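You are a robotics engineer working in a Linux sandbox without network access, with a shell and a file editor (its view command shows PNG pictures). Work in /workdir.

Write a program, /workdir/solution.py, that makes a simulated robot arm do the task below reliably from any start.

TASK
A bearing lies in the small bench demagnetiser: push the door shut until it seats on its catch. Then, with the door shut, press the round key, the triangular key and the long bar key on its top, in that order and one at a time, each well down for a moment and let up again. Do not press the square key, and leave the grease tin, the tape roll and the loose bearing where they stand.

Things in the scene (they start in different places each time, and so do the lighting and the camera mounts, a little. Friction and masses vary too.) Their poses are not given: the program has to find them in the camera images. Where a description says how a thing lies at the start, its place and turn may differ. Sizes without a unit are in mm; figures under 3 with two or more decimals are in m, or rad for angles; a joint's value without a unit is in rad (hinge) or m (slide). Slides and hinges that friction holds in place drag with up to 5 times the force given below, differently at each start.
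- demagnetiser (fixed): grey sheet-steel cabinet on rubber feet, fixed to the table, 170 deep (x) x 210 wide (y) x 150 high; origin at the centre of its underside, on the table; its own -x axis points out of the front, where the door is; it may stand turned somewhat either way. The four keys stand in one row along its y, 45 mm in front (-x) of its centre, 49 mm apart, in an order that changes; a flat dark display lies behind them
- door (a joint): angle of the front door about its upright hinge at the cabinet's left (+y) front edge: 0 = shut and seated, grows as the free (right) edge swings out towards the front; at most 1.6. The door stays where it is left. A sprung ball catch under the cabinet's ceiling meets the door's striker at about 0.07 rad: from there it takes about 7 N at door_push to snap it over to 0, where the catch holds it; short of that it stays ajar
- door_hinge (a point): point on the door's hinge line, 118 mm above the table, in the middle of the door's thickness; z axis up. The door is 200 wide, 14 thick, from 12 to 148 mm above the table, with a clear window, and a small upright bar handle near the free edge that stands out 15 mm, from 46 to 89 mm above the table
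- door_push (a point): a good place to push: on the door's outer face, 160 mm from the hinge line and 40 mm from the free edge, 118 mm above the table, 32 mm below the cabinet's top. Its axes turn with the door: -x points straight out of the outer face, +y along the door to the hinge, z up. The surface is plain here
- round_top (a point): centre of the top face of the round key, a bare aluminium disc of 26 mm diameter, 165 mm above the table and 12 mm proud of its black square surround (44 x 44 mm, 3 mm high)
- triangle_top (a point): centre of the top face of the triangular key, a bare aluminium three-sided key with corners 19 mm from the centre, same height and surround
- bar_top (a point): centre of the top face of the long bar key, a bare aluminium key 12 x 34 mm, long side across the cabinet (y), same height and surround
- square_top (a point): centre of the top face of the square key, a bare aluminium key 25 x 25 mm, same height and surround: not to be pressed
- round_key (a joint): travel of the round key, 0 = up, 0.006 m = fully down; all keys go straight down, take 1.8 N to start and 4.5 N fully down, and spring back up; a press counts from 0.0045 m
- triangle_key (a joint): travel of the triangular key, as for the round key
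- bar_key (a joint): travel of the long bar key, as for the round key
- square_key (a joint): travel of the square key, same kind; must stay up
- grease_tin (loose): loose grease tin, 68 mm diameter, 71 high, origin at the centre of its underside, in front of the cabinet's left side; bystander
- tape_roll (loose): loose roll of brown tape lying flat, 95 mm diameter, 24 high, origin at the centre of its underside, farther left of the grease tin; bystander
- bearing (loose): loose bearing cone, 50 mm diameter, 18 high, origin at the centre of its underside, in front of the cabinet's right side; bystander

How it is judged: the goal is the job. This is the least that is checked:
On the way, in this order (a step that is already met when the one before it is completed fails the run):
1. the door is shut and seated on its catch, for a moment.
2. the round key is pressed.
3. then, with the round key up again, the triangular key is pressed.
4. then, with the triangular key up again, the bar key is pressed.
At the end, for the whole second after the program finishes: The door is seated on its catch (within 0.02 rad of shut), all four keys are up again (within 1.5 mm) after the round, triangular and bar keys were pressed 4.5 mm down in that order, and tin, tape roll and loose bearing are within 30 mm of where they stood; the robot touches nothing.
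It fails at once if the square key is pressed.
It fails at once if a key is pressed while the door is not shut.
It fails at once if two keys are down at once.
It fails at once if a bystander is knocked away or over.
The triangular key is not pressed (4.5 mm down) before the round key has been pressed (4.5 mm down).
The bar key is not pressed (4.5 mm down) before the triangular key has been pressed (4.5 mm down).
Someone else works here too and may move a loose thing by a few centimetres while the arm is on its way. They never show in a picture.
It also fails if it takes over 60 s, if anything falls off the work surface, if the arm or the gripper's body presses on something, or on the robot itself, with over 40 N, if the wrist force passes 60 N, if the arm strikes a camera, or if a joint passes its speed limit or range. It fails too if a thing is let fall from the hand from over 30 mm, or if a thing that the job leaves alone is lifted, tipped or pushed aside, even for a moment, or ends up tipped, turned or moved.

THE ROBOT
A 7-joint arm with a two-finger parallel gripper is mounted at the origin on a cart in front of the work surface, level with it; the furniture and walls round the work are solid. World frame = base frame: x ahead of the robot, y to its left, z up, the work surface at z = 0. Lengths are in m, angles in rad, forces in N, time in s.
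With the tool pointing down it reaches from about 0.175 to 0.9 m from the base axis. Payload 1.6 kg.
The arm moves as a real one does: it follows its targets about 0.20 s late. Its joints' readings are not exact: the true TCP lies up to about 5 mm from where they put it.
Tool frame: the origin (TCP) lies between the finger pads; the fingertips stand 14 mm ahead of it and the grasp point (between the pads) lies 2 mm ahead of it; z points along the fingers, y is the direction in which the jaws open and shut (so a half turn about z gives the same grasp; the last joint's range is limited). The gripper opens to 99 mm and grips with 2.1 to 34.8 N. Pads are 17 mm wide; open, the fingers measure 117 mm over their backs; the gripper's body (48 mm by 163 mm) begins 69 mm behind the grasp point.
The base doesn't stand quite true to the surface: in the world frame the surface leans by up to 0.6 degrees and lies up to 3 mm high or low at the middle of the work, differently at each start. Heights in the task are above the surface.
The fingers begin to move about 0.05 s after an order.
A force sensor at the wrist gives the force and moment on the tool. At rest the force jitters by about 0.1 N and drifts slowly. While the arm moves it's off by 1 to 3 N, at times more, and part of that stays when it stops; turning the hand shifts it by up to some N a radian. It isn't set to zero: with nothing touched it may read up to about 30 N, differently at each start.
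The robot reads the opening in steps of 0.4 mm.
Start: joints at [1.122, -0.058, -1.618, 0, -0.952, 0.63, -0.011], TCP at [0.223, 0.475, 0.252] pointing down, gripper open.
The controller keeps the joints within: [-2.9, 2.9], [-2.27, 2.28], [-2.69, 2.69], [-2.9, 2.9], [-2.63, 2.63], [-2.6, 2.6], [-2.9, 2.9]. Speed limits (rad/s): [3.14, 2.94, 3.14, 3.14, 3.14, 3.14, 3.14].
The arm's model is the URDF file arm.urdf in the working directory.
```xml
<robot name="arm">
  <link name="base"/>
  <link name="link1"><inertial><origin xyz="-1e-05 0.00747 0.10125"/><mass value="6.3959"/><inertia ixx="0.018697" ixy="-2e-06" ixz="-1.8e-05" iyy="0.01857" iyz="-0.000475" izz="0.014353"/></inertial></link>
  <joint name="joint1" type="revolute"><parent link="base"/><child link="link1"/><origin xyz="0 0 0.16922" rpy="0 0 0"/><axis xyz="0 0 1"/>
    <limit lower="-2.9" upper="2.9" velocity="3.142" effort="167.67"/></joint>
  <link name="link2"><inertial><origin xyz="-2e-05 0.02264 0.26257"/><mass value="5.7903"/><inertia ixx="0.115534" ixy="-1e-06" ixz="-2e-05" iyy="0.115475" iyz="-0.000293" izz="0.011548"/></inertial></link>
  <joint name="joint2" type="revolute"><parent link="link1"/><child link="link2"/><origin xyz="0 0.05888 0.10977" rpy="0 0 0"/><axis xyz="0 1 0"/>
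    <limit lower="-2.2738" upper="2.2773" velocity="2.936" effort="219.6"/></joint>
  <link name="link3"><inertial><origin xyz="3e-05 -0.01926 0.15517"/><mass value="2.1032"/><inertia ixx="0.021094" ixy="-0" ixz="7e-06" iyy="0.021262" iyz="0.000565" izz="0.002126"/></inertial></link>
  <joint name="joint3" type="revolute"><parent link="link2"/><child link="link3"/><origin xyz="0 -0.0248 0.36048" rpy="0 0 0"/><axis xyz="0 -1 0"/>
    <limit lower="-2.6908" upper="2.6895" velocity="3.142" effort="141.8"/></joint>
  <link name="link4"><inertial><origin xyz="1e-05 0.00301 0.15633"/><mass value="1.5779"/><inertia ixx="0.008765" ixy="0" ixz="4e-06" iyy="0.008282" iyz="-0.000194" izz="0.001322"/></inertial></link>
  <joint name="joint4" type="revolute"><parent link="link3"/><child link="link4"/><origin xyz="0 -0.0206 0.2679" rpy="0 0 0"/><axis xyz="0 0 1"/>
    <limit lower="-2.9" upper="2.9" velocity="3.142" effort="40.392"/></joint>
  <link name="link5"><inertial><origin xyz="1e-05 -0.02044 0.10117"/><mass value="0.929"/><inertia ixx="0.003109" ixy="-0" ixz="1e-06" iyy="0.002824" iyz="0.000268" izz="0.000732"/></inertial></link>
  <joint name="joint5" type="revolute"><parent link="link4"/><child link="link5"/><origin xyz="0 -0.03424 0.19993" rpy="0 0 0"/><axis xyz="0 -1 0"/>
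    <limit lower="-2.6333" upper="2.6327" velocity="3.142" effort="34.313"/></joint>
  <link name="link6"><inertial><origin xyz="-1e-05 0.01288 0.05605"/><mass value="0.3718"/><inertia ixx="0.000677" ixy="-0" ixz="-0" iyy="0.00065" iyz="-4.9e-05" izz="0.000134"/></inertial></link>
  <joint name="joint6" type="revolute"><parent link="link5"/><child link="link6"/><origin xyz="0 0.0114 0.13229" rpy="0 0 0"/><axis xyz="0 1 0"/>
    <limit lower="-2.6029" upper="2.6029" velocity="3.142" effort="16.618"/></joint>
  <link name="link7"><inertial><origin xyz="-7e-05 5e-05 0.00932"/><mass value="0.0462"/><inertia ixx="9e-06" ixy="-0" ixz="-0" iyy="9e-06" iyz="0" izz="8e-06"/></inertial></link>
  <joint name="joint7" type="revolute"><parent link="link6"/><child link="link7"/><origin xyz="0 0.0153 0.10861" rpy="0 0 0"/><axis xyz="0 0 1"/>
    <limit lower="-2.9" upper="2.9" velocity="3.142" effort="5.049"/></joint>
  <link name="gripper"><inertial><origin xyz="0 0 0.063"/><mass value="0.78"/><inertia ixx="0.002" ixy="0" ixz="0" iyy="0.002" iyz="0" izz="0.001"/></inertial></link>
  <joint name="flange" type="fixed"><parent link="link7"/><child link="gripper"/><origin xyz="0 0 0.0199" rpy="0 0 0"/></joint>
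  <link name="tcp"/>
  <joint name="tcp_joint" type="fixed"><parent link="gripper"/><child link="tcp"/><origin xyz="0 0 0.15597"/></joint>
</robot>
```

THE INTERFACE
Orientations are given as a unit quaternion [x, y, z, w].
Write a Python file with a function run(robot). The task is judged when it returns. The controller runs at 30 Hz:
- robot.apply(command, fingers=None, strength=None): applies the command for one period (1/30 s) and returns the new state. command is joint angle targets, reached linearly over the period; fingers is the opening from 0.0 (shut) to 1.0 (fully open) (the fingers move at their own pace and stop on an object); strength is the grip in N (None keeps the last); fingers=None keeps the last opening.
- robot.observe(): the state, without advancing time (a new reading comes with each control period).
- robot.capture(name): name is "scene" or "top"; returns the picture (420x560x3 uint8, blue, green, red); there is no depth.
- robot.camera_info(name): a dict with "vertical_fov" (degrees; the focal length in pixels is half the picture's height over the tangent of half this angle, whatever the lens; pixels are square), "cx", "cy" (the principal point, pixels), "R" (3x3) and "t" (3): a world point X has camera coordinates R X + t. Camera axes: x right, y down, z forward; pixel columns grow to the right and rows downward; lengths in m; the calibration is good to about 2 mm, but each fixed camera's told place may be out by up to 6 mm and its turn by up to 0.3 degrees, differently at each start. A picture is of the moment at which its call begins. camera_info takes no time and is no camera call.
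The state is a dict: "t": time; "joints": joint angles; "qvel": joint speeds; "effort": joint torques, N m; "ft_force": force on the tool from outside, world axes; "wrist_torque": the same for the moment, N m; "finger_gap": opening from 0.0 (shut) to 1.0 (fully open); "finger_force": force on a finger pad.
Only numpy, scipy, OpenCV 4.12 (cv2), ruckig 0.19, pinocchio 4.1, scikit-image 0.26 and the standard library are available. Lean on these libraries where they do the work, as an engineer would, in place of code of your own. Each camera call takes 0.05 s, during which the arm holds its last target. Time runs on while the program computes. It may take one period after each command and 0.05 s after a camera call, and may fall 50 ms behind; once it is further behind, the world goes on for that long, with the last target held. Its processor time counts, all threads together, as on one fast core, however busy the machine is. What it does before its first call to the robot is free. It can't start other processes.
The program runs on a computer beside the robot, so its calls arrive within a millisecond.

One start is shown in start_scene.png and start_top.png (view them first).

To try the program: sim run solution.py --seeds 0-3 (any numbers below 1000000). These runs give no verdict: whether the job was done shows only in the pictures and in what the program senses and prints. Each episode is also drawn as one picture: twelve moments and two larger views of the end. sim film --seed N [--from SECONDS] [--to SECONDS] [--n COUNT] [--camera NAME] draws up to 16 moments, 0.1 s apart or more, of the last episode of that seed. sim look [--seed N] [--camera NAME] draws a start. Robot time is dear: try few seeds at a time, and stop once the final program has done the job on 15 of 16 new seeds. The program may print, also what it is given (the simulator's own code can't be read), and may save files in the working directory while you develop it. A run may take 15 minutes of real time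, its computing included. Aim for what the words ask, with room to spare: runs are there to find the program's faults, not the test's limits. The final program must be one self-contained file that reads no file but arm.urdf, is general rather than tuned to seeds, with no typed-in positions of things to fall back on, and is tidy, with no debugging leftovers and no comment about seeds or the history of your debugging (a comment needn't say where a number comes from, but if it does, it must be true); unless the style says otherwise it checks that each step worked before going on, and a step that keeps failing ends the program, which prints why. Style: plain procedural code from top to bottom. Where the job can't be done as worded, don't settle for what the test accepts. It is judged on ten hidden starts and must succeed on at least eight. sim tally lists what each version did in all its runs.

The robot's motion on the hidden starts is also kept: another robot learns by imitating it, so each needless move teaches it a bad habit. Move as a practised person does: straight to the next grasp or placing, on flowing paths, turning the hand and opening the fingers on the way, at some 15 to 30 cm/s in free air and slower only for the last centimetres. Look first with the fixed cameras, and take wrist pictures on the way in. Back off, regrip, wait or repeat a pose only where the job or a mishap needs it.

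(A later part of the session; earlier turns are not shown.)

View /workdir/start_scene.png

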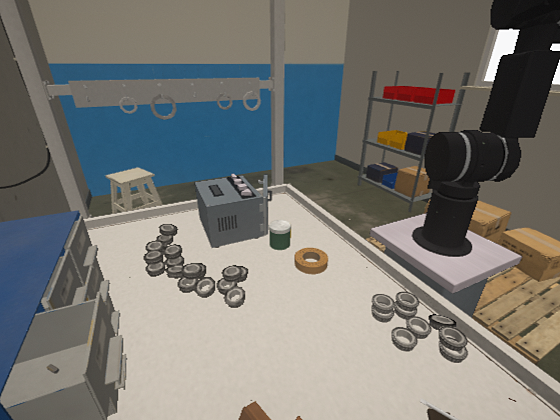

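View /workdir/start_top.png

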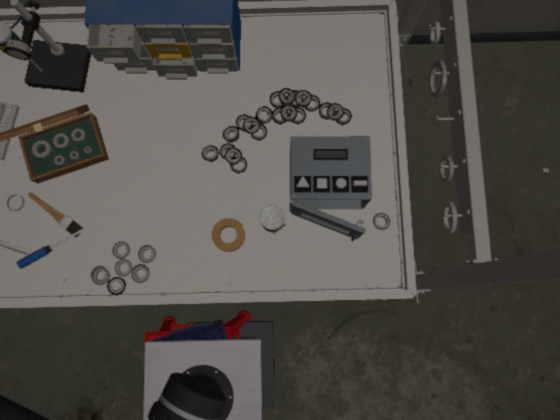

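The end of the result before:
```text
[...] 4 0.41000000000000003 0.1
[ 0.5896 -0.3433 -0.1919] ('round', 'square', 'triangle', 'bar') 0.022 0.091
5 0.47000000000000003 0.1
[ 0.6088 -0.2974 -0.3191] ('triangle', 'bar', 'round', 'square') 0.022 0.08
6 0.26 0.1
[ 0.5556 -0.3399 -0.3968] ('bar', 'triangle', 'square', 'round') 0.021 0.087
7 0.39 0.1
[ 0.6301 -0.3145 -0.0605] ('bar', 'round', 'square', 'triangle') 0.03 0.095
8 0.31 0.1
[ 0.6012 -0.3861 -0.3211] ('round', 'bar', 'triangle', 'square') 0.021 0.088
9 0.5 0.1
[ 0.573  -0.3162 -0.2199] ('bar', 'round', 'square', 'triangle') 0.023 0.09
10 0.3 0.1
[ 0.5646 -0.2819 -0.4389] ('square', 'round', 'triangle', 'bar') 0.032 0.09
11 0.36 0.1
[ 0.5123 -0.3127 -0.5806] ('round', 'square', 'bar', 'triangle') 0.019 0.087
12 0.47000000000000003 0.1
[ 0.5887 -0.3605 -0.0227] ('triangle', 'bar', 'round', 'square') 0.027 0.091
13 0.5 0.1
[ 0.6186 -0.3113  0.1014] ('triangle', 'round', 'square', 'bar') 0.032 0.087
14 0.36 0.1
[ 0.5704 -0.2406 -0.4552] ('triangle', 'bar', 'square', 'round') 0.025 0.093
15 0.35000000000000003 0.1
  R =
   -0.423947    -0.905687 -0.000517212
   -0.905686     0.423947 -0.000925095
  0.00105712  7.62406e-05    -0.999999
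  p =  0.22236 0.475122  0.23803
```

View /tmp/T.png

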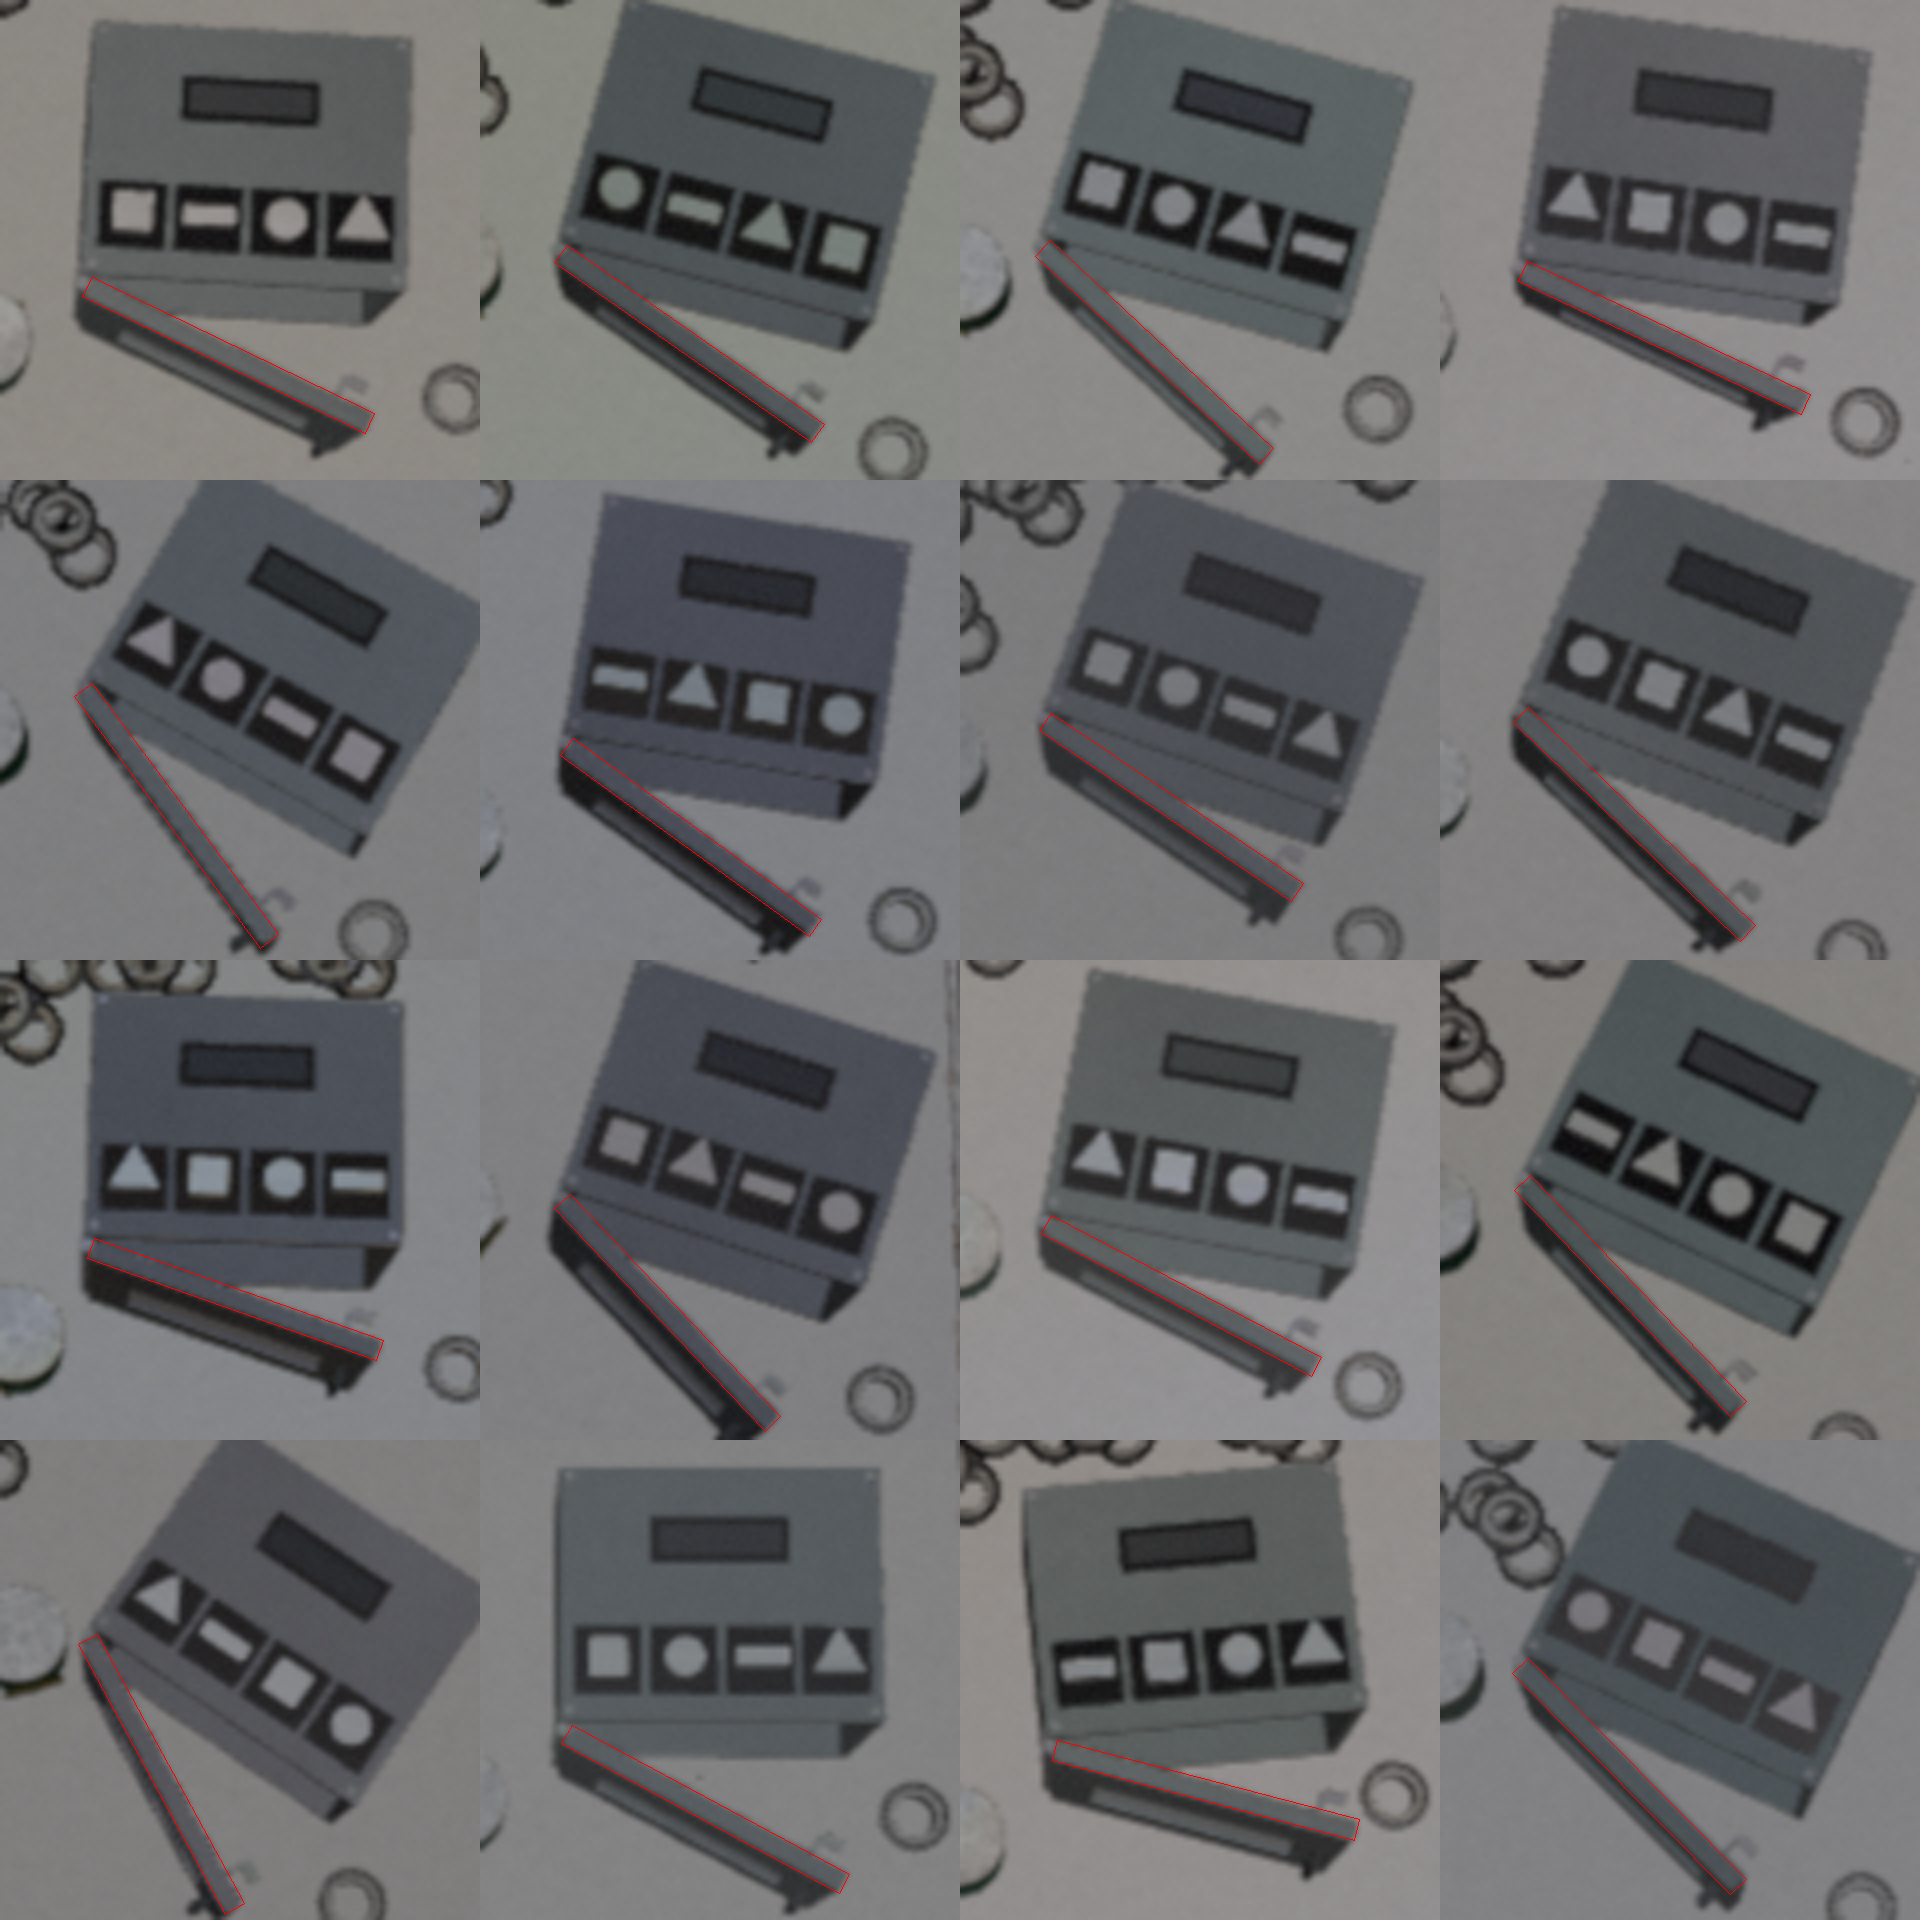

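```bash
cd /workdir; sim run solution.py --seeds 0; ls data pics; python3 -c "import matplotlib; print(matplotlib.__version__)"
```

```text
seed 0: ran (19.3 s, 0.12 s of it while the program computed)
  peaks (forces smoothed over 0.04 s; joint_speed as a share of its limit): {'wrist_N': 26.25, 'joint_speed': 0.42}
  printed:
    [ 0.583  -0.3313 -0.055 ] ('triangle', 'round', 'bar', 'square') 0.033 0.096
    0.4 0.1667
      R =
        -0.42394     -0.90569 -0.000515315
        -0.90569      0.42394 -0.000916806
      0.00104881  7.80441e-05    -0.999999
      p = 0.222357 0.475125 0.238035
    
    door offset [ 0.00072139  0.0051857  -0.00035006]
seed 0 drawn, picture: /workdir/pics/film_17_0.png
1 run
data:
log_583.pkl
s0.pkl
s1.pkl
s10.pkl
s11.pkl
s12.pkl
s13.pkl
s14.pkl
s15.pkl
s2.pkl
s3.pkl
s4.pkl
s5.pkl
s6.pkl
s7.pkl
s8.pkl
s9.pkl

pics:
film_17_0.png
look_1.png
look_2.png
look_3.png
look_4.png
look_5.png
look_6.png
look_7.png
look_8.png
Traceback (most recent call last):
  File "<string>", line 1, in <module>
    import matplotlib; print(matplotlib.__version__)
    ^^^^^^^^^^^^^^^^^
ModuleNotFoundError: No module named 'matplotlib'
```

View /workdir/pics/film_17_0.png

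```bash
cd /workdir; cat > dev/pl.py <<'E'
import pickle,sys,numpy as np,cv2
L,C,pics=pickle.load(open(sys.argv[1],'rb'))
np.set_printoptions(precision=1,suppress=True,linewidth=200)
R=C[:3,:3];c=(L[:,1:4]-C[:3,3])@R*1e3;m=(L[:,4:7]-C[:3,3])@R*1e3;F=(L[:,7:10]-L[0,7:10])@R
for i in range(0,len(L),int(sys.argv[2])):print('%.2f'%L[i,0],c[i],m[i],F[i],'%.2f'%L[i,10])
if pics:
  cv2.imwrite('/tmp/P.png',np.vstack([np.hstack([cv2.resize(p[0][110:290,240:420],None,fx=2.5,fy=2.5,interpolation=cv2.INTER_CUBIC) for p in pics]),np.hstack([cv2.resize(p[1][130:250,180:300],None,fx=3.75,fy=3.75,interpolation=cv2.INTER_CUBIC) for p in pics])]))
E
python3 dev/pl.py data/log_583.pkl 2
```

View /tmp/P.png

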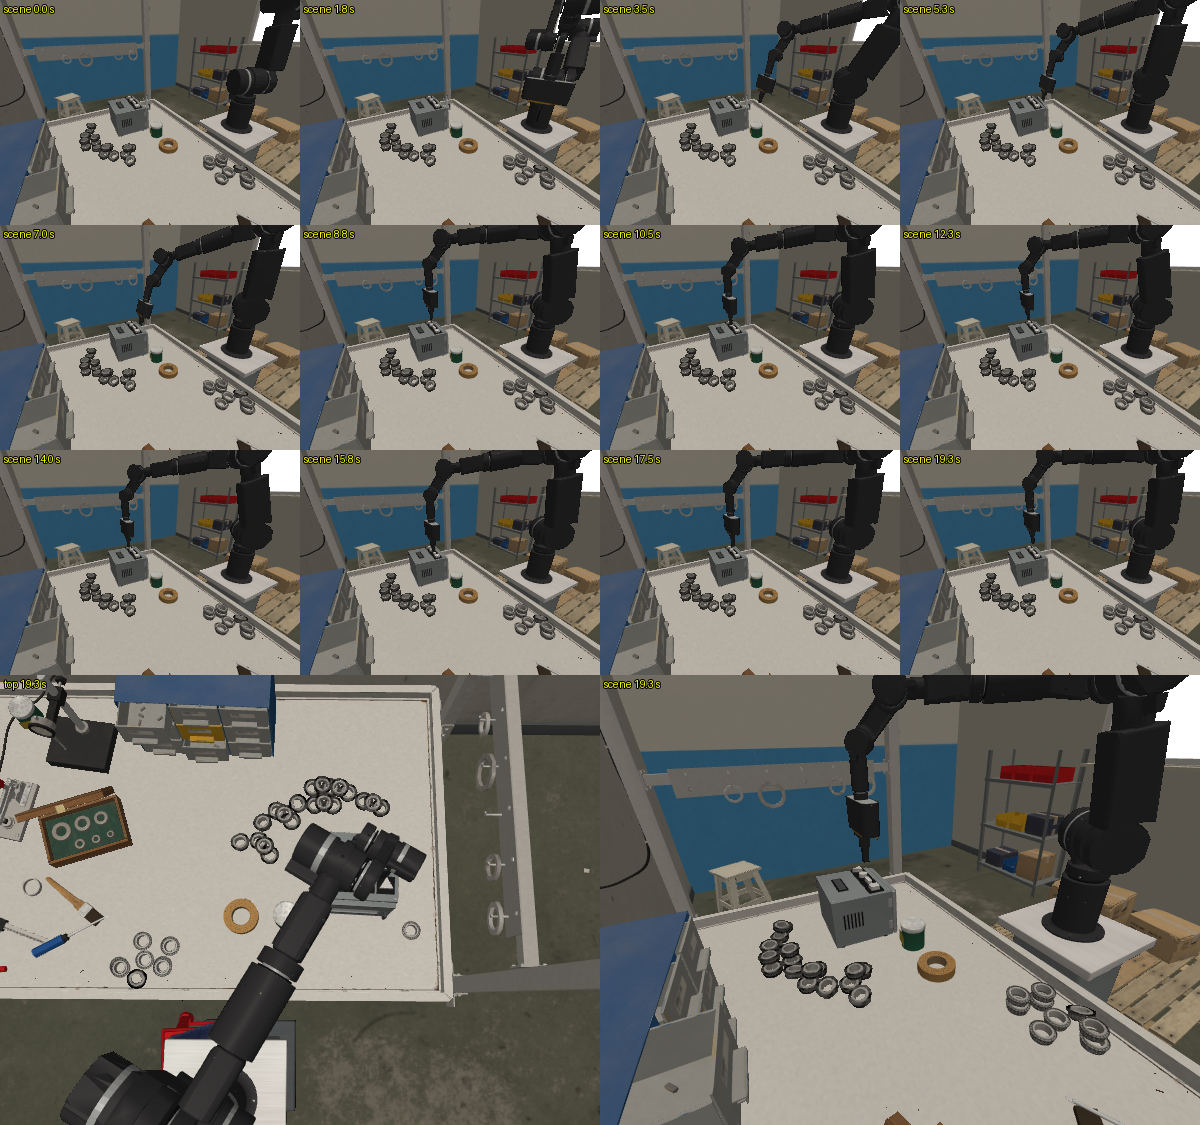

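```text
0.20 [-404.2  783.3  237.7] [-404.4  785.3  238. ] [0. 0. 0.] 1.00
0.27 [-403.6  779.4  237. ] [-404.4  785.3  238.1] [0.3 0.1 0.2] 0.94
0.33 [-403.1  775.4  236.4] [-404.3  784.6  237.9] [-0.   0.8  0.6] 0.79
0.40 [-402.3  769.   235.3] [-404.2  782.1  237.2] [-0.5  0.4  0.9] 0.62
0.47 [-400.9  758.9  233.7] [-403.9  778.4  236.4] [0.2 0.4 0.5] 0.44
0.53 [-399.2  745.9  231.5] [-403.1  773.1  235.5] [-0.2  1.4 -1.4] 0.26
0.60 [-397.1  730.3  228.9] [-401.9  765.2  234.1] [-0.8  0.5  0.3] 0.09
0.67 [-394.7  712.8  226. ] [-400.4  754.5  232.4] [0.1 1.5 1.3] 0.02
0.73 [-392.1  694.6  223. ] [-398.6  741.4  230.3] [-1.2 -0.7  0.4] 0.00
0.80 [-389.5  676.4  220.1] [-396.4  725.9  228. ] [-0.5  0.8 -0.6] 0.00
0.87 [-386.9  658.2  217.1] [-394.   709.   225.6] [ 0.3 -0.8 -0.7] 0.00
0.93 [-384.3  640.   214.1] [-391.5  691.4  223. ] [ 0.6 -0.5 -1.6] 0.00
1.00 [-381.5  621.8  211.1] [-388.9  673.5  220.4] [ 1.5  0.5 -0.8] 0.00
1.07 [-378.8  603.6  208.2] [-386.3  655.5  217.6] [0.6 2.6 0.5] 0.00
1.13 [-376.   585.5  205.2] [-383.6  637.4  214.7] [2.3 1.1 0.2] 0.00
1.20 [-373.1  567.3  202.3] [-380.9  619.2  211.7] [ 2.9  1.6 -0.1] 0.00
1.27 [-370.2  549.1  199.3] [-378.1  601.1  208.7] [0.9 0.2 0.3] 0.00
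1.33 [-367.3  531.   196.4] [-375.3  582.9  205.8] [-0.2  0.2 -0.1] 0.00
1.40 [-364.2  512.8  193.5] [-372.4  564.8  202.8] [ 2.   2.  -0.2] 0.00
1.47 [-361.1  494.7  190.6] [-369.4  546.7  199.8] [ 2.7 -0.6  0.1] 0.00
1.53 [-358.   476.6  187.7] [-366.4  528.6  196.9] [ 1.5  0.7 -0. ] 0.00
1.60 [-354.8  458.5  184.8] [-363.3  510.5  193.9] [2.6 1.  1.7] 0.00
1.67 [-351.5  440.4  181.9] [-360.   492.3  191. ] [ 4.3 -2.   1.3] 0.00
1.73 [-348.1  422.3  179.1] [-356.5  473.9  188.1] [4.5 0.6 1. ] 0.00
1.80 [-344.7  404.2  176.2] [-353.3  455.9  185.2] [1.9 0.2 0.5] 0.00
1.87 [-341.2  386.1  173.4] [-349.9  437.9  182.3] [ 4.8 -1.7  1.4] 0.00
1.93 [-337.6  368.1  170.5] [-346.5  419.9  179.4] [ 5.8 -1.   1.8] 0.00
2.00 [-333.9  350.1  167.7] [-343.   402.   176.6] [ 4.3 -1.8  1.9] 0.00
2.07 [-330.1  332.   165. ] [-339.4  384.   173.7] [ 4.8 -2.6  0.8] 0.00
2.13 [-326.2  314.   162.2] [-335.7  366.1  170.9] [ 3.3 -1.6  2.6] 0.00
2.20 [-322.1  296.1  159.4] [-332.   348.2  168.1] [ 2.7 -3.1  1.9] 0.00
2.27 [-318.   278.1  156.7] [-328.7  330.2  165.2] [ 4.4 -1.   2.7] 0.00
2.33 [-313.7  260.2  154. ] [-324.8  312.4  162.4] [5.3 0.2 2. ] 0.00
2.40 [-309.3  242.3  151.3] [-320.7  294.5  159.8] [ 5.1 -2.9  0.3] 0.00
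2.47 [-304.7  224.5  148.7] [-316.5  276.7  157.2] [ 5.  -2.   1.9] 0.00
2.53 [-300.   206.6  146. ] [-312.3  258.8  154.5] [ 1.6 -3.6  2.5] 0.00
2.60 [-295.1  188.9  143.5] [-308.2  241.1  151.4] [ 4.6 -4.7  1.6] 0.00
2.67 [-289.9  171.2  140.9] [-303.9  223.5  148.5] [ 5.5 -3.3  1.3] 0.00
2.73 [-284.5  153.5  138.4] [-299.2  205.8  145.9] [ 6.8 -1.8 -0.6] 0.00
2.80 [-278.9  135.9  135.9] [-294.3  188.1  143.4] [ 7.1 -3.4 -0.1] 0.00
2.87 [-273.   118.4  133.5] [-289.2  170.4  140.9] [ 6.  -5.   2.6] 0.00
2.93 [-266.7  101.1  131.2] [-283.8  152.7  138.5] [ 5.9 -3.1  2.4] 0.00
3.00 [-260.1   83.8  129. ] [-278.3  135.3  136.1] [ 4.6 -7.1  3.2] 0.00
3.07 [-253.    66.7  126.8] [-272.5  117.9  133.8] [ 5.5 -3.1  2.7] 0.00
3.13 [-245.3   49.9  124.7] [-266.3  100.6  131.5] [ 5.5 -4.2  2.1] 0.00
3.20 [-237.1   33.3  122.8] [-259.7   83.5  129.3] [ 5.4 -5.8  2.1] 0.00
3.27 [-227.9   17.2  121.1] [-252.6   66.5  127.2] [ 6.8 -5.   3.4] 0.00
3.33 [-218.4    2.6  119.7] [-245.    49.8  125.2] [ 6.8 -6.1  1.1] 0.00
3.40 [-209.5   -9.2  118.8] [-236.7   33.4  123.4] [ 5.2 -6.4  3.4] 0.00
3.47 [-201.3  -18.2  118.3] [-227.9   18.1  121.6] [ 6.2 -5.6  2.2] 0.00
3.53 [-194.4  -24.7  118. ] [-219.2    4.5  120. ] [ 7.7 -5.5  0.2] 0.00
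3.60 [-189.  -29.  118.] [-210.9   -6.7  118.6] [ 5.3 -5.2  0.6] 0.00
3.67 [-184.6  -32.1  118. ] [-203.5  -15.6  117.6] [ 6.  -5.9  1.7] 0.00
3.73 [-180.2  -35.   118. ] [-197.3  -22.4  117. ] [ 6.2 -5.8  2.5] 0.00
3.80 [-175.7  -37.8  118. ] [-191.8  -27.4  116.9] [ 6.8 -5.9  2.8] 0.00
3.87 [-171.1  -40.5  118. ] [-186.7  -31.3  117.3] [ 6.9 -5.1  1.9] 0.00
3.93 [-166.4  -43.   118. ] [-181.4  -34.7  118. ] [ 5.5 -4.8  1.3] 0.00
4.00 [-161.6  -45.4  118. ] [-176.1  -37.8  118.6] [ 5.1 -4.8  2.2] 0.00
4.07 [-156.8  -47.6  118. ] [-171.1  -40.3  118.8] [ 2.6 -4.3  4.6] 0.00
4.13 [-151.9  -49.6  118. ] [-166.3  -42.5  118.5] [ 5.5 -7.1  3.1] 0.00
4.20 [-146.9  -51.5  118. ] [-161.2  -44.7  118.4] [ 6.1 -4.9  3.9] 0.00
4.27 [-141.8  -53.2  118. ] [-156.3  -46.9  118.2] [ 5.7 -4.7  3.5] 0.00
4.33 [-137.4  -54.5  118. ] [-151.4  -48.9  118. ] [ 4.7 -3.9  2.9] 0.00
4.40 [-135.3  -55.1  118. ] [-146.5  -50.9  117.9] [ 4.3 -3.5  2.8] 0.00
4.47 [-134.5  -55.1  118. ] [-141.9  -52.6  117.7] [ 5.3 -3.2  1.6] 0.00
4.53 [-133.7  -55.1  118. ] [-138.6  -53.8  117.6] [ 5.8 -3.5  2.3] 0.00
4.60 [-132.9  -55.1  118. ] [-136.5  -54.3  117.5] [ 5.7 -3.9  2.8] 0.00
4.67 [-132.1  -55.1  118. ] [-135.2  -54.6  117.6] [ 5.2 -5.   1.9] 0.00
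4.73 [-131.3  -55.1  118. ] [-134.4  -54.7  117.8] [ 5.4 -4.8  1.6] 0.00
4.80 [-130.5  -55.1  118. ] [-133.5  -54.9  117.9] [ 4.9 -4.9  0.9] 0.00
4.87 [-129.7  -55.1  118. ] [-132.5  -55.1  118.1] [ 5.1 -5.2  1.4] 0.00
4.93 [-128.9  -55.1  118. ] [-131.5  -55.2  118.2] [ 5.3 -4.7  1.3] 0.00
5.00 [-128.1  -55.1  118. ] [-130.6  -55.3  118.2] [ 5.1 -5.6  1.3] 0.00
5.07 [-127.3  -55.1  118. ] [-129.7  -55.4  118.2] [ 4.9 -6.1  0.7] 0.00
5.13 [-126.5  -55.1  118. ] [-128.9  -55.5  118.2] [ 4.2 -6.3  0.8] 0.00
5.20 [-125.7  -55.1  118. ] [-128.   -55.6  118.2] [ 4.7 -6.7  1.1] 0.00
5.27 [-124.9  -55.1  118. ] [-127.2  -55.6  118.2] [ 5.2 -6.9  1.8] 0.00
5.33 [-124.1  -55.1  118. ] [-126.3  -55.6  118.3] [ 4.8 -6.5  1.8] 0.00
5.40 [-123.3  -55.1  118. ] [-125.5  -55.5  118.3] [ 4.4 -6.   1.5] 0.00
5.47 [-122.5  -55.1  118. ] [-124.7  -55.5  118.3] [ 4.6 -6.5  2.3] 0.00
5.53 [-121.7  -55.1  118. ] [-123.9  -55.4  118.3] [ 4.9 -6.6  2.5] 0.00
5.60 [-120.9  -55.1  118. ] [-123.1  -55.3  118.3] [ 4.6 -6.6  2.6] 0.00
5.67 [-120.1  -55.1  118. ] [-122.3  -55.3  118.2] [ 5.  -6.3  3.1] 0.00
5.73 [-119.3  -55.1  118. ] [-121.5  -55.2  118.2] [ 5.3 -6.6  3.4] 0.00
5.80 [-118.5  -55.1  118. ] [-120.7  -55.2  118.1] [ 5.  -6.4  2.8] 0.00
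5.87 [-117.7  -55.1  118. ] [-120.   -55.2  118.1] [ 4.9 -6.7  2.9] 0.00
5.93 [-116.9  -55.1  118. ] [-119.3  -55.2  118.1] [ 4.  -6.5  3.4] 0.00
6.00 [-116.1  -55.1  118. ] [-118.9  -55.2  118. ] [ 2.1 -6.7  5.2] 0.00
6.07 [-115.3  -55.1  118. ] [-118.6  -55.2  117.9] [-0.8 -6.9  6.5] 0.00
6.13 [-114.5  -55.1  118. ] [-118.3  -55.3  117.9] [-2.7 -7.3  7.3] 0.00
6.20 [-113.7  -55.1  118. ] [-118.1  -55.3  117.9] [-4.8 -7.2  9.1] 0.00
6.27 [-112.9  -55.1  118. ] [-117.9  -55.3  117.9] [-5.9 -7.6  9.7] 0.00
6.33 [-112.1  -55.1  118. ] [-117.   -55.4  117.9] [-3.2 -7.3  7.5] 0.00
6.40 [-111.3  -55.1  118. ] [-115.8  -55.5  117.9] [-1.1 -7.   6.1] 0.00
6.47 [-110.5  -55.1  118. ] [-114.5  -55.6  117.9] [ 0.5 -7.3  5.3] 0.00
6.53 [-109.7  -55.1  118. ] [-113.3  -55.7  118. ] [ 1.9 -7.6  4.3] 0.00
6.60 [-108.9  -55.1  118. ] [-111.9  -55.7  118. ] [ 3.3 -7.7  3.1] 0.00
6.67 [-108.1  -55.1  118. ] [-110.7  -55.5  118. ] [ 5.1 -7.1  2.6] 0.00
6.73 [-107.3  -55.1  118. ] [-109.6  -55.1  117.9] [ 5.2 -6.4  2.8] 0.00
6.80 [-106.5  -55.1  118. ] [-108.6  -54.8  117.9] [ 5.3 -6.1  2.4] 0.00
6.87 [-105.7  -55.1  118. ] [-108.3  -54.8  117.8] [ 0.8 -7.1  5.1] 0.00
6.93 [-104.9  -55.1  118. ] [-108.2  -54.8  117.8] [-1.9 -6.9  6.5] 0.00
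7.00 [-104.1  -55.1  118. ] [-108.1  -54.8  117.7] [-4.7 -6.5  8.4] 0.00
7.07 [-103.3  -55.1  118. ] [-108.   -54.8  117.7] [-7.5 -6.7 10.3] 0.00
7.13 [-102.5  -55.1  118. ] [-107.9  -54.8  117.7] [-10.3  -6.6  12.2] 0.00
7.20 [-102.5  -55.1  118. ] [-107.9  -54.8  117.7] [-12.7  -6.6  13.9] 0.00
7.27 [-102.5  -55.1  118. ] [-107.8  -54.8  117.6] [-15.   -6.5  15.3] 0.00
7.33 [-102.5  -55.1  118. ] [-107.8  -54.8  117.6] [-15.6  -6.5  16. ] 0.00
7.40 [-102.5  -55.1  118. ] [-107.8  -54.8  117.6] [-15.9  -6.5  16.5] 0.00
7.47 [-102.5  -55.1  118. ] [-107.8  -54.8  117.6] [-16.   -6.7  16.3] 0.00
7.53 [-102.5  -55.1  118. ] [-107.8  -54.8  117.6] [-16.   -6.4  16.2] 0.00
7.60 [-102.5  -55.1  118. ] [-107.8  -54.8  117.7] [-16.1  -6.6  16.3] 0.00
7.77 [-103.1  -55.1  118.2] [-107.8  -54.8  117.6] [-16.   -6.5  16.3] 0.00
7.83 [-105.2  -55.1  119.2] [-107.8  -54.8  117.7] [-15.7  -6.4  16.3] 0.00
7.90 [-109.1  -55.   122.4] [-107.9  -54.8  117.7] [-11.9  -6.   12.6] 0.00
7.97 [-113.4  -54.9  128.7] [-108.2  -54.8  118.1] [-2.3 -7.   1.6] 0.00
8.03 [-116.8  -54.5  138.2] [-108.7  -54.4  119.5] [ 5.7 -5.9  0.8] 0.00
8.10 [-118.6  -53.7  150.8] [-110.6  -53.7  123.8] [ 6.5 -5.   2.2] 0.00
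8.17 [-117.5  -52.1  165.9] [-113.7  -53.4  131.2] [ 4.5 -5.5  1.8] 0.00
8.23 [-112.4  -49.3  182.4] [-115.6  -53.   141.8] [ 5.7 -4.9  2.5] 0.00
8.30 [-103.5  -45.6  196.2] [-115.7  -52.   155.2] [ 7.  -6.2  1.4] 0.00
8.37 [-92.2 -41.3 205.3] [-112.7  -50.4  170.4] [ 4.6 -7.8  1.1] 0.00
8.43 [-79.7 -36.7 209.3] [-106.3  -48.1  185.4] [ 4.2 -6.9  1.8] 0.00
8.50 [-67.2 -32.3 208.3] [-97.1 -45.1 197.7] [ 5.7 -5.4  1.9] 0.00
8.57 [-56.5 -28.5 202.5] [-86.1 -41.4 205.6] [ 7.4 -6.   0.1] 0.00
8.63 [-49.6 -26.1 194.4] [-74.5 -37.1 208.3] [ 7.3 -7.8 -0. ] 0.00
8.70 [-46.3 -25.  186.8] [-63.8 -32.8 206.1] [ 6.8 -6.8  1.8] 0.00
8.77 [-45.2 -24.6 181.1] [-55.1 -29.2 200. ] [ 9.2 -4.9  0.3] 0.00
8.83 [-45.  -24.5 177.9] [-49.8 -26.4 192.4] [ 6.7 -4.8 -1. ] 0.00
8.90 [-45.  -24.5 176.6] [-48.  -24.7 185.5] [ 6.6 -5.8 -0.5] 0.00
8.97 [-45.  -24.5 175.8] [-47.  -24.2 181.2] [ 5.9 -6.3  0.8] 0.00
9.03 [-45.  -24.5 175. ] [-46.4 -24.4 179.3] [ 6.3 -5.8  1.2] 0.00
9.10 [-45.  -24.5 174.2] [-45.9 -24.8 178.5] [ 5.9 -5.4  0.4] 0.00
9.17 [-45.  -24.5 173.4] [-45.4 -25.  177.9] [ 6.4 -5.4  0.4] 0.00
9.23 [-45.  -24.5 172.6] [-45.2 -25.1 177. ] [ 6.2 -5.2  0.2] 0.00
9.30 [-45.  -24.5 171.8] [-45.1 -25.  175.8] [ 6.3 -5.6  0.1] 0.00
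9.37 [-45.  -24.5 171. ] [-45.1 -24.8 174.4] [ 6.5 -5.3  0.3] 0.00
9.43 [-45.  -24.5 170.2] [-45.1 -24.7 173.2] [ 6.5 -5.1  0.8] 0.00
9.50 [-45.  -24.5 169.4] [-45.1 -24.6 172.1] [ 5.9 -5.4  0.3] 0.00
9.57 [-45.  -24.5 168.6] [-45.1 -24.6 171.1] [ 6.6 -5.5  0.5] 0.00
9.63 [-45.  -24.5 167.8] [-45.  -24.6 170.2] [ 6.9 -5.5  0.5] 0.00
9.70 [-45.  -24.5 167. ] [-45.  -24.5 169.4] [ 6.4 -5.3  0.4] 0.00
9.77 [-45.  -24.5 166.2] [-45.  -24.5 168.6] [ 6.1 -5.1  0.5] 0.00
9.83 [-45.  -24.5 165.4] [-45.  -24.5 167.8] [ 6.1 -5.3  2.2] 0.00
9.90 [-45.  -24.5 164.6] [-45.  -24.5 167.2] [ 5.5 -4.8  2.2] 0.00
9.97 [-45.  -24.5 163.8] [-45.  -24.5 166.5] [ 5.  -4.9  2.2] 0.00
10.03 [-45.  -24.5 163. ] [-45.  -24.5 165.8] [ 5.8 -4.3  2.5] 0.00
10.10 [-45.  -24.5 162.2] [-45.  -24.5 164.9] [ 5.8 -4.9  3.4] 0.00
10.17 [-45.  -24.5 161.4] [-45.  -24.5 164.1] [ 5.1 -4.3  3.8] 0.00
10.23 [-45.  -24.5 160.6] [-45.  -24.5 163.3] [ 4.9 -4.4  4.2] 0.00
10.30 [-45.  -24.5 159.8] [-45.  -24.5 162.4] [ 5.4 -4.9  4.7] 0.00
10.37 [-45.  -24.5 159. ] [-44.9 -24.5 161.7] [ 4.5 -4.4 10.3] 0.00
10.43 [-45.  -24.5 159. ] [-44.9 -24.5 161.7] [ 3.7 -3.5 12.8] 0.00
10.50 [-45.  -24.5 159. ] [-44.9 -24.5 161.7] [ 3.2 -3.1 14.1] 0.00
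10.57 [-45.  -24.5 159. ] [-44.9 -24.5 161.6] [ 2.7 -3.1 15.2] 0.00
10.63 [-45.  -24.5 159. ] [-44.9 -24.5 161.6] [ 2.6 -2.9 16. ] 0.00
10.70 [-45.  -24.5 159. ] [-44.9 -24.5 161.6] [ 2.6 -2.7 16.1] 0.00
10.77 [-45.  -24.5 159. ] [-44.9 -24.5 161.6] [ 2.4 -2.6 16.4] 0.00
10.83 [-45.  -24.5 159. ] [-44.9 -24.5 161.6] [ 2.3 -2.8 16.3] 0.00
11.00 [-45.  -24.5 159.6] [-44.9 -24.5 161.6] [ 2.6 -2.6 16.2] 0.00
11.07 [-45.  -24.6 161.8] [-44.9 -24.5 161.6] [ 2.4 -2.5 16.3] 0.00
11.13 [-45.  -24.9 166.8] [-44.9 -24.5 161.6] [ 2.6 -3.1 15. ] 0.00
11.20 [-45.  -26.3 174.2] [-44.9 -24.5 161.9] [ 4.4 -3.8  4.5] 0.00
11.27 [-45.  -29.9 183.5] [-45.  -24.5 163.3] [ 5.5 -4.9  3.8] 0.00
11.33 [-45.  -37.4 192.7] [-45.1 -24.8 167.8] [ 5.8 -3.9  1.1] 0.00
11.40 [-45.  -47.3 197.7] [-45.1 -27.2 175.1] [ 6.5 -5.4 -0.9] 0.00
11.47 [-45.  -57.8 197.7] [-44.5 -32.8 184.4] [ 6.4 -5.4 -1.6] 0.00
11.53 [-45.  -66.7 193.1] [-43.6 -41.  192.6] [ 6.2 -6.   0.2] 0.00
11.60 [-45.  -71.6 186.5] [-43.5 -50.4 196.7] [ 5.8 -5.3  1.3] 0.00
11.67 [-45.  -73.2 181. ] [-43.6 -59.6 195.4] [ 6.3 -6.8  2.1] 0.00
11.73 [-45.  -73.5 177.7] [-44.5 -66.1 189.9] [ 8.1 -7.   1.2] 0.00
11.80 [-45.  -73.5 176.6] [-45.8 -69.6 183.4] [ 5.8 -5.7  0.5] 0.00
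11.87 [-45.  -73.5 175.8] [-46.2 -71.4 178.8] [ 5.3 -6.1  0.1] 0.00
11.93 [-45.  -73.5 175. ] [-46.1 -72.2 176.6] [ 7.2 -5.8  0.1] 0.00
12.00 [-45.  -73.5 174.2] [-45.6 -72.6 176. ] [ 6.6 -5.6  0.1] 0.00
12.07 [-45.  -73.5 173.4] [-45.2 -73.  175.8] [ 6.7 -5.5  0.2] 0.00
12.13 [-45.  -73.5 172.6] [-44.9 -73.2 175.4] [ 6.4 -5.3  0. ] 0.00
12.20 [-45.  -73.5 171.8] [-44.8 -73.3 174.9] [ 6.6 -5.5  0.7] 0.00
12.27 [-45.  -73.5 171. ] [-44.8 -73.4 174.2] [ 6.2 -5.3  0.3] 0.00
12.33 [-45.  -73.5 170.2] [-44.9 -73.5 173.3] [ 6.5 -4.8  0.8] 0.00
12.40 [-45.  -73.5 169.4] [-45.  -73.5 172.2] [ 5.8 -5.   0.1] 0.00
12.47 [-45.  -73.5 168.6] [-45.  -73.5 171.2] [ 5.9 -4.6  0.6] 0.00
12.53 [-45.  -73.5 167.8] [-45.1 -73.6 170.2] [ 6.3 -4.4  0.7] 0.00
12.60 [-45.  -73.5 167. ] [-45.1 -73.6 169.4] [ 6.7 -4.9  0.6] 0.00
12.67 [-45.  -73.5 166.2] [-45.  -73.5 168.5] [ 5.9 -5.5  0.3] 0.00
12.73 [-45.  -73.5 165.4] [-45.  -73.5 167.7] [ 6.1 -5.4  0.5] 0.00
12.80 [-45.  -73.5 164.6] [-45.  -73.5 167.1] [ 5.7 -4.7  2.4] 0.00
12.87 [-45.  -73.5 163.8] [-45.  -73.5 166.5] [ 5.6 -4.9  2.6] 0.00
12.93 [-45.  -73.5 163. ] [-45.  -73.5 165.8] [ 5.6 -4.8  2.8] 0.00
13.00 [-45.  -73.5 162.2] [-45.  -73.5 165. ] [ 5.8 -5.2  3.2] 0.00
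13.07 [-45.  -73.5 161.4] [-45.  -73.5 164.1] [ 5.9 -4.5  3.6] 0.00
13.13 [-45.  -73.5 160.6] [-45.  -73.5 163.3] [ 5.4 -4.7  4.4] 0.00
13.20 [-45.  -73.5 159.8] [-45.  -73.5 162.5] [ 5.3 -4.5  4.7] 0.00
13.27 [-45.  -73.5 159. ] [-45.  -73.5 161.7] [ 4.9 -4.2  4.6] 0.00
13.33 [-45.  -73.5 158.6] [-45.  -73.5 161.4] [ 3.4 -3.4 12. ] 0.00
13.40 [-45.  -73.5 158.6] [-45.  -73.5 161.4] [ 3.2 -3.3 13.2] 0.00
13.47 [-45.  -73.5 158.6] [-44.9 -73.6 161.4] [ 2.7 -2.8 15.1] 0.00
13.53 [-45.  -73.5 158.6] [-44.9 -73.6 161.4] [ 2.5 -2.7 15.7] 0.00
13.60 [-45.  -73.5 158.6] [-44.9 -73.6 161.4] [ 2.1 -2.8 16.3] 0.00
13.67 [-45.  -73.5 158.6] [-44.9 -73.6 161.4] [ 2.4 -2.5 16.4] 0.00
13.73 [-45.  -73.5 158.6] [-44.9 -73.6 161.4] [ 2.3 -2.5 16.7] 0.00
13.80 [-45.  -73.5 158.6] [-44.9 -73.6 161.4] [ 2.  -2.7 16.6] 0.00
13.97 [-45.  -73.5 159.8] [-44.9 -73.6 161.4] [ 2.1 -2.7 16.7] 0.00
14.03 [-45.  -73.2 163.6] [-44.9 -73.6 161.4] [ 2.1 -2.5 16.5] 0.00
14.10 [-45.  -71.7 169.6] [-45.  -73.6 161.5] [ 2.7 -3.  11.7] 0.00
14.17 [-45.  -67.8 177.4] [-45.  -73.5 162. ] [ 5.5 -4.5  4.6] 0.00
14.23 [-45.  -60.  185.5] [-45.  -73.3 164.6] [ 5.6 -8.6  2.4] 0.00
14.30 [-45.  -48.1 192.3] [-45.5 -70.6 169.8] [ 6.6 -5.1  0.1] 0.00
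14.37 [-45.  -32.5 196.7] [-45.9 -64.6 176.7] [ 5.6 -5.9 -0. ] 0.00
14.43 [-45.  -15.7 198.1] [-44.9 -55.9 184.6] [ 6.  -5.4 -1.2] 0.00
14.50 [-45.   -1.3 196.7] [-44.4 -43.5 191.4] [ 7.  -4.6  1.7] 0.00
14.57 [-45.   10.2 193.4] [-44.2 -28.6 195.7] [ 6.9 -6.3  1.4] 0.00
14.63 [-45.   18.4 188.6] [-44.1 -13.7 197.3] [ 6.5 -5.8  0.3] 0.00
14.70 [-45.   22.9 183.3] [-44.1  -0.6 196.2] [ 6.5 -4.6 -0.1] 0.00
14.77 [-45.   24.3 179. ] [-44.3   9.7 192.8] [ 6.4 -4.2  2.1] 0.00
14.83 [-45.   24.5 177. ] [-44.6  16.9 188. ] [ 5.1 -4.5 -0.5] 0.00
14.90 [-45.   24.5 176.2] [-45.3  21.2 182.9] [ 5.5 -5.6 -0.6] 0.00
14.97 [-45.   24.5 175.4] [-45.8  23.2 179.1] [ 5.8 -5.   0.5] 0.00
15.03 [-45.   24.5 174.6] [-45.6  23.8 177. ] [ 6.2 -5.5  0.1] 0.00
15.10 [-45.   24.5 173.8] [-45.3  23.9 175.9] [ 6.3 -4.7  0.7] 0.00
15.17 [-45.   24.5 173. ] [-45.1  23.9 175.1] [ 5.9 -4.9  0.5] 0.00
15.23 [-45.   24.5 172.2] [-45.   24.  174.4] [ 6.5 -5.5  0.2] 0.00
15.30 [-45.   24.5 171.4] [-45.   24.1 173.7] [ 6.2 -5.4  0.2] 0.00
15.37 [-45.   24.5 170.6] [-45.   24.3 172.9] [ 6.4 -5.4  0.2] 0.00
15.43 [-45.   24.5 169.8] [-45.   24.4 172.1] [ 6.4 -5.3  0.3] 0.00
15.50 [-45.   24.5 169. ] [-45.   24.5 171.3] [ 6.5 -5.6  0.6] 0.00
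15.57 [-45.   24.5 168.2] [-45.   24.5 170.5] [ 6.5 -5.5  0.4] 0.00
15.63 [-45.   24.5 167.4] [-45.   24.5 169.7] [ 6.6 -5.4  0.4] 0.00
15.70 [-45.   24.5 166.6] [-45.   24.5 168.9] [ 6.4 -5.3  0.5] 0.00
15.77 [-45.   24.5 165.8] [-45.   24.5 168.1] [ 6.6 -5.4  1.4] 0.00
15.83 [-45.   24.5 165. ] [-45.   24.5 167.5] [ 6.2 -4.7  2.4] 0.00
15.90 [-45.   24.5 164.2] [-45.   24.5 166.9] [ 6.  -4.9  2.4] 0.00
15.97 [-45.   24.5 163.4] [-45.   24.5 166.1] [ 5.7 -4.6  2.7] 0.00
16.03 [-45.   24.5 162.6] [-45.   24.5 165.3] [ 5.9 -4.9  3.5] 0.00
16.10 [-45.   24.5 161.8] [-45.   24.5 164.5] [ 6.1 -4.6  3.8] 0.00
16.17 [-45.   24.5 161. ] [-45.   24.5 163.6] [ 5.4 -4.9  4.1] 0.00
16.23 [-45.   24.5 160.2] [-45.   24.5 162.8] [ 5.5 -4.6  4. ] 0.00
16.30 [-45.   24.5 159.4] [-44.9  24.5 162. ] [ 5.5 -4.9  5.5] 0.00
16.37 [-45.   24.5 159. ] [-44.9  24.5 161.9] [ 3.6 -3.6 12.7] 0.00
16.43 [-45.   24.5 159. ] [-44.9  24.5 161.9] [ 2.9 -3.8 14.1] 0.00
16.50 [-45.   24.5 159. ] [-44.9  24.5 161.8] [ 2.6 -2.9 16. ] 0.00
16.57 [-45.   24.5 159. ] [-44.9  24.5 161.8] [ 2.4 -2.6 16.8] 0.00
16.63 [-45.   24.5 159. ] [-44.9  24.5 161.8] [ 2.2 -2.9 17.3] 0.00
16.70 [-45.   24.5 159. ] [-44.9  24.5 161.8] [ 2.1 -2.8 17.3] 0.00
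16.77 [-45.   24.5 159. ] [-44.9  24.5 161.8] [ 2.  -2.9 17.5] 0.00
16.83 [-45.   24.5 159. ] [-44.9  24.5 161.8] [ 1.9 -2.6 17.4] 0.00
17.00 [-45.   24.5 160.3] [-44.9  24.5 161.8] [ 2.  -2.7 17.7] 0.00
17.07 [-45.   24.5 164.3] [-44.9  24.5 161.8] [ 2.  -2.8 17.4] 0.00
17.13 [-45.   24.5 171. ] [-44.9  24.5 161.9] [ 2.9 -3.  12.1] 0.00
17.20 [-45.   24.5 180.3] [-45.   24.5 162.6] [ 6. -5.  4.] 0.00
17.27 [-45.   24.5 192.1] [-45.   24.5 165.6] [ 6.7 -5.7  3. ] 0.00
17.33 [-45.   24.5 202.7] [-45.5  24.8 172.1] [ 6.4 -5.2 -0.9] 0.00
17.40 [-45.   24.5 210.7] [-45.7  24.9 181.6] [ 5.4 -5.1 -0.5] 0.00
17.47 [-45.   24.5 216. ] [-44.9  24.5 192.6] [ 7.2 -5.1 -0.6] 0.00
17.53 [-45.   24.5 218.6] [-44.1  24.1 202.9] [ 7.  -4.  -1.7] 0.00
17.60 [-45.   24.5 219. ] [-43.9  23.9 210.7] [ 6.3 -4.6 -0.6] 0.00
17.67 [-45.   24.5 219. ] [-44.   24.  215.4] [ 5.7 -4.8  0.7] 0.00
17.73 [-45.   24.5 219. ] [-44.4  24.2 217.3] [ 6.  -4.9  0.3] 0.00
17.80 [-45.   24.5 219. ] [-44.9  24.5 217.8] [ 6.4 -5.   0.6] 0.00
17.87 [-45.   24.5 219. ] [-45.2  24.6 218. ] [ 6.4 -5.1  0.3] 0.00
```

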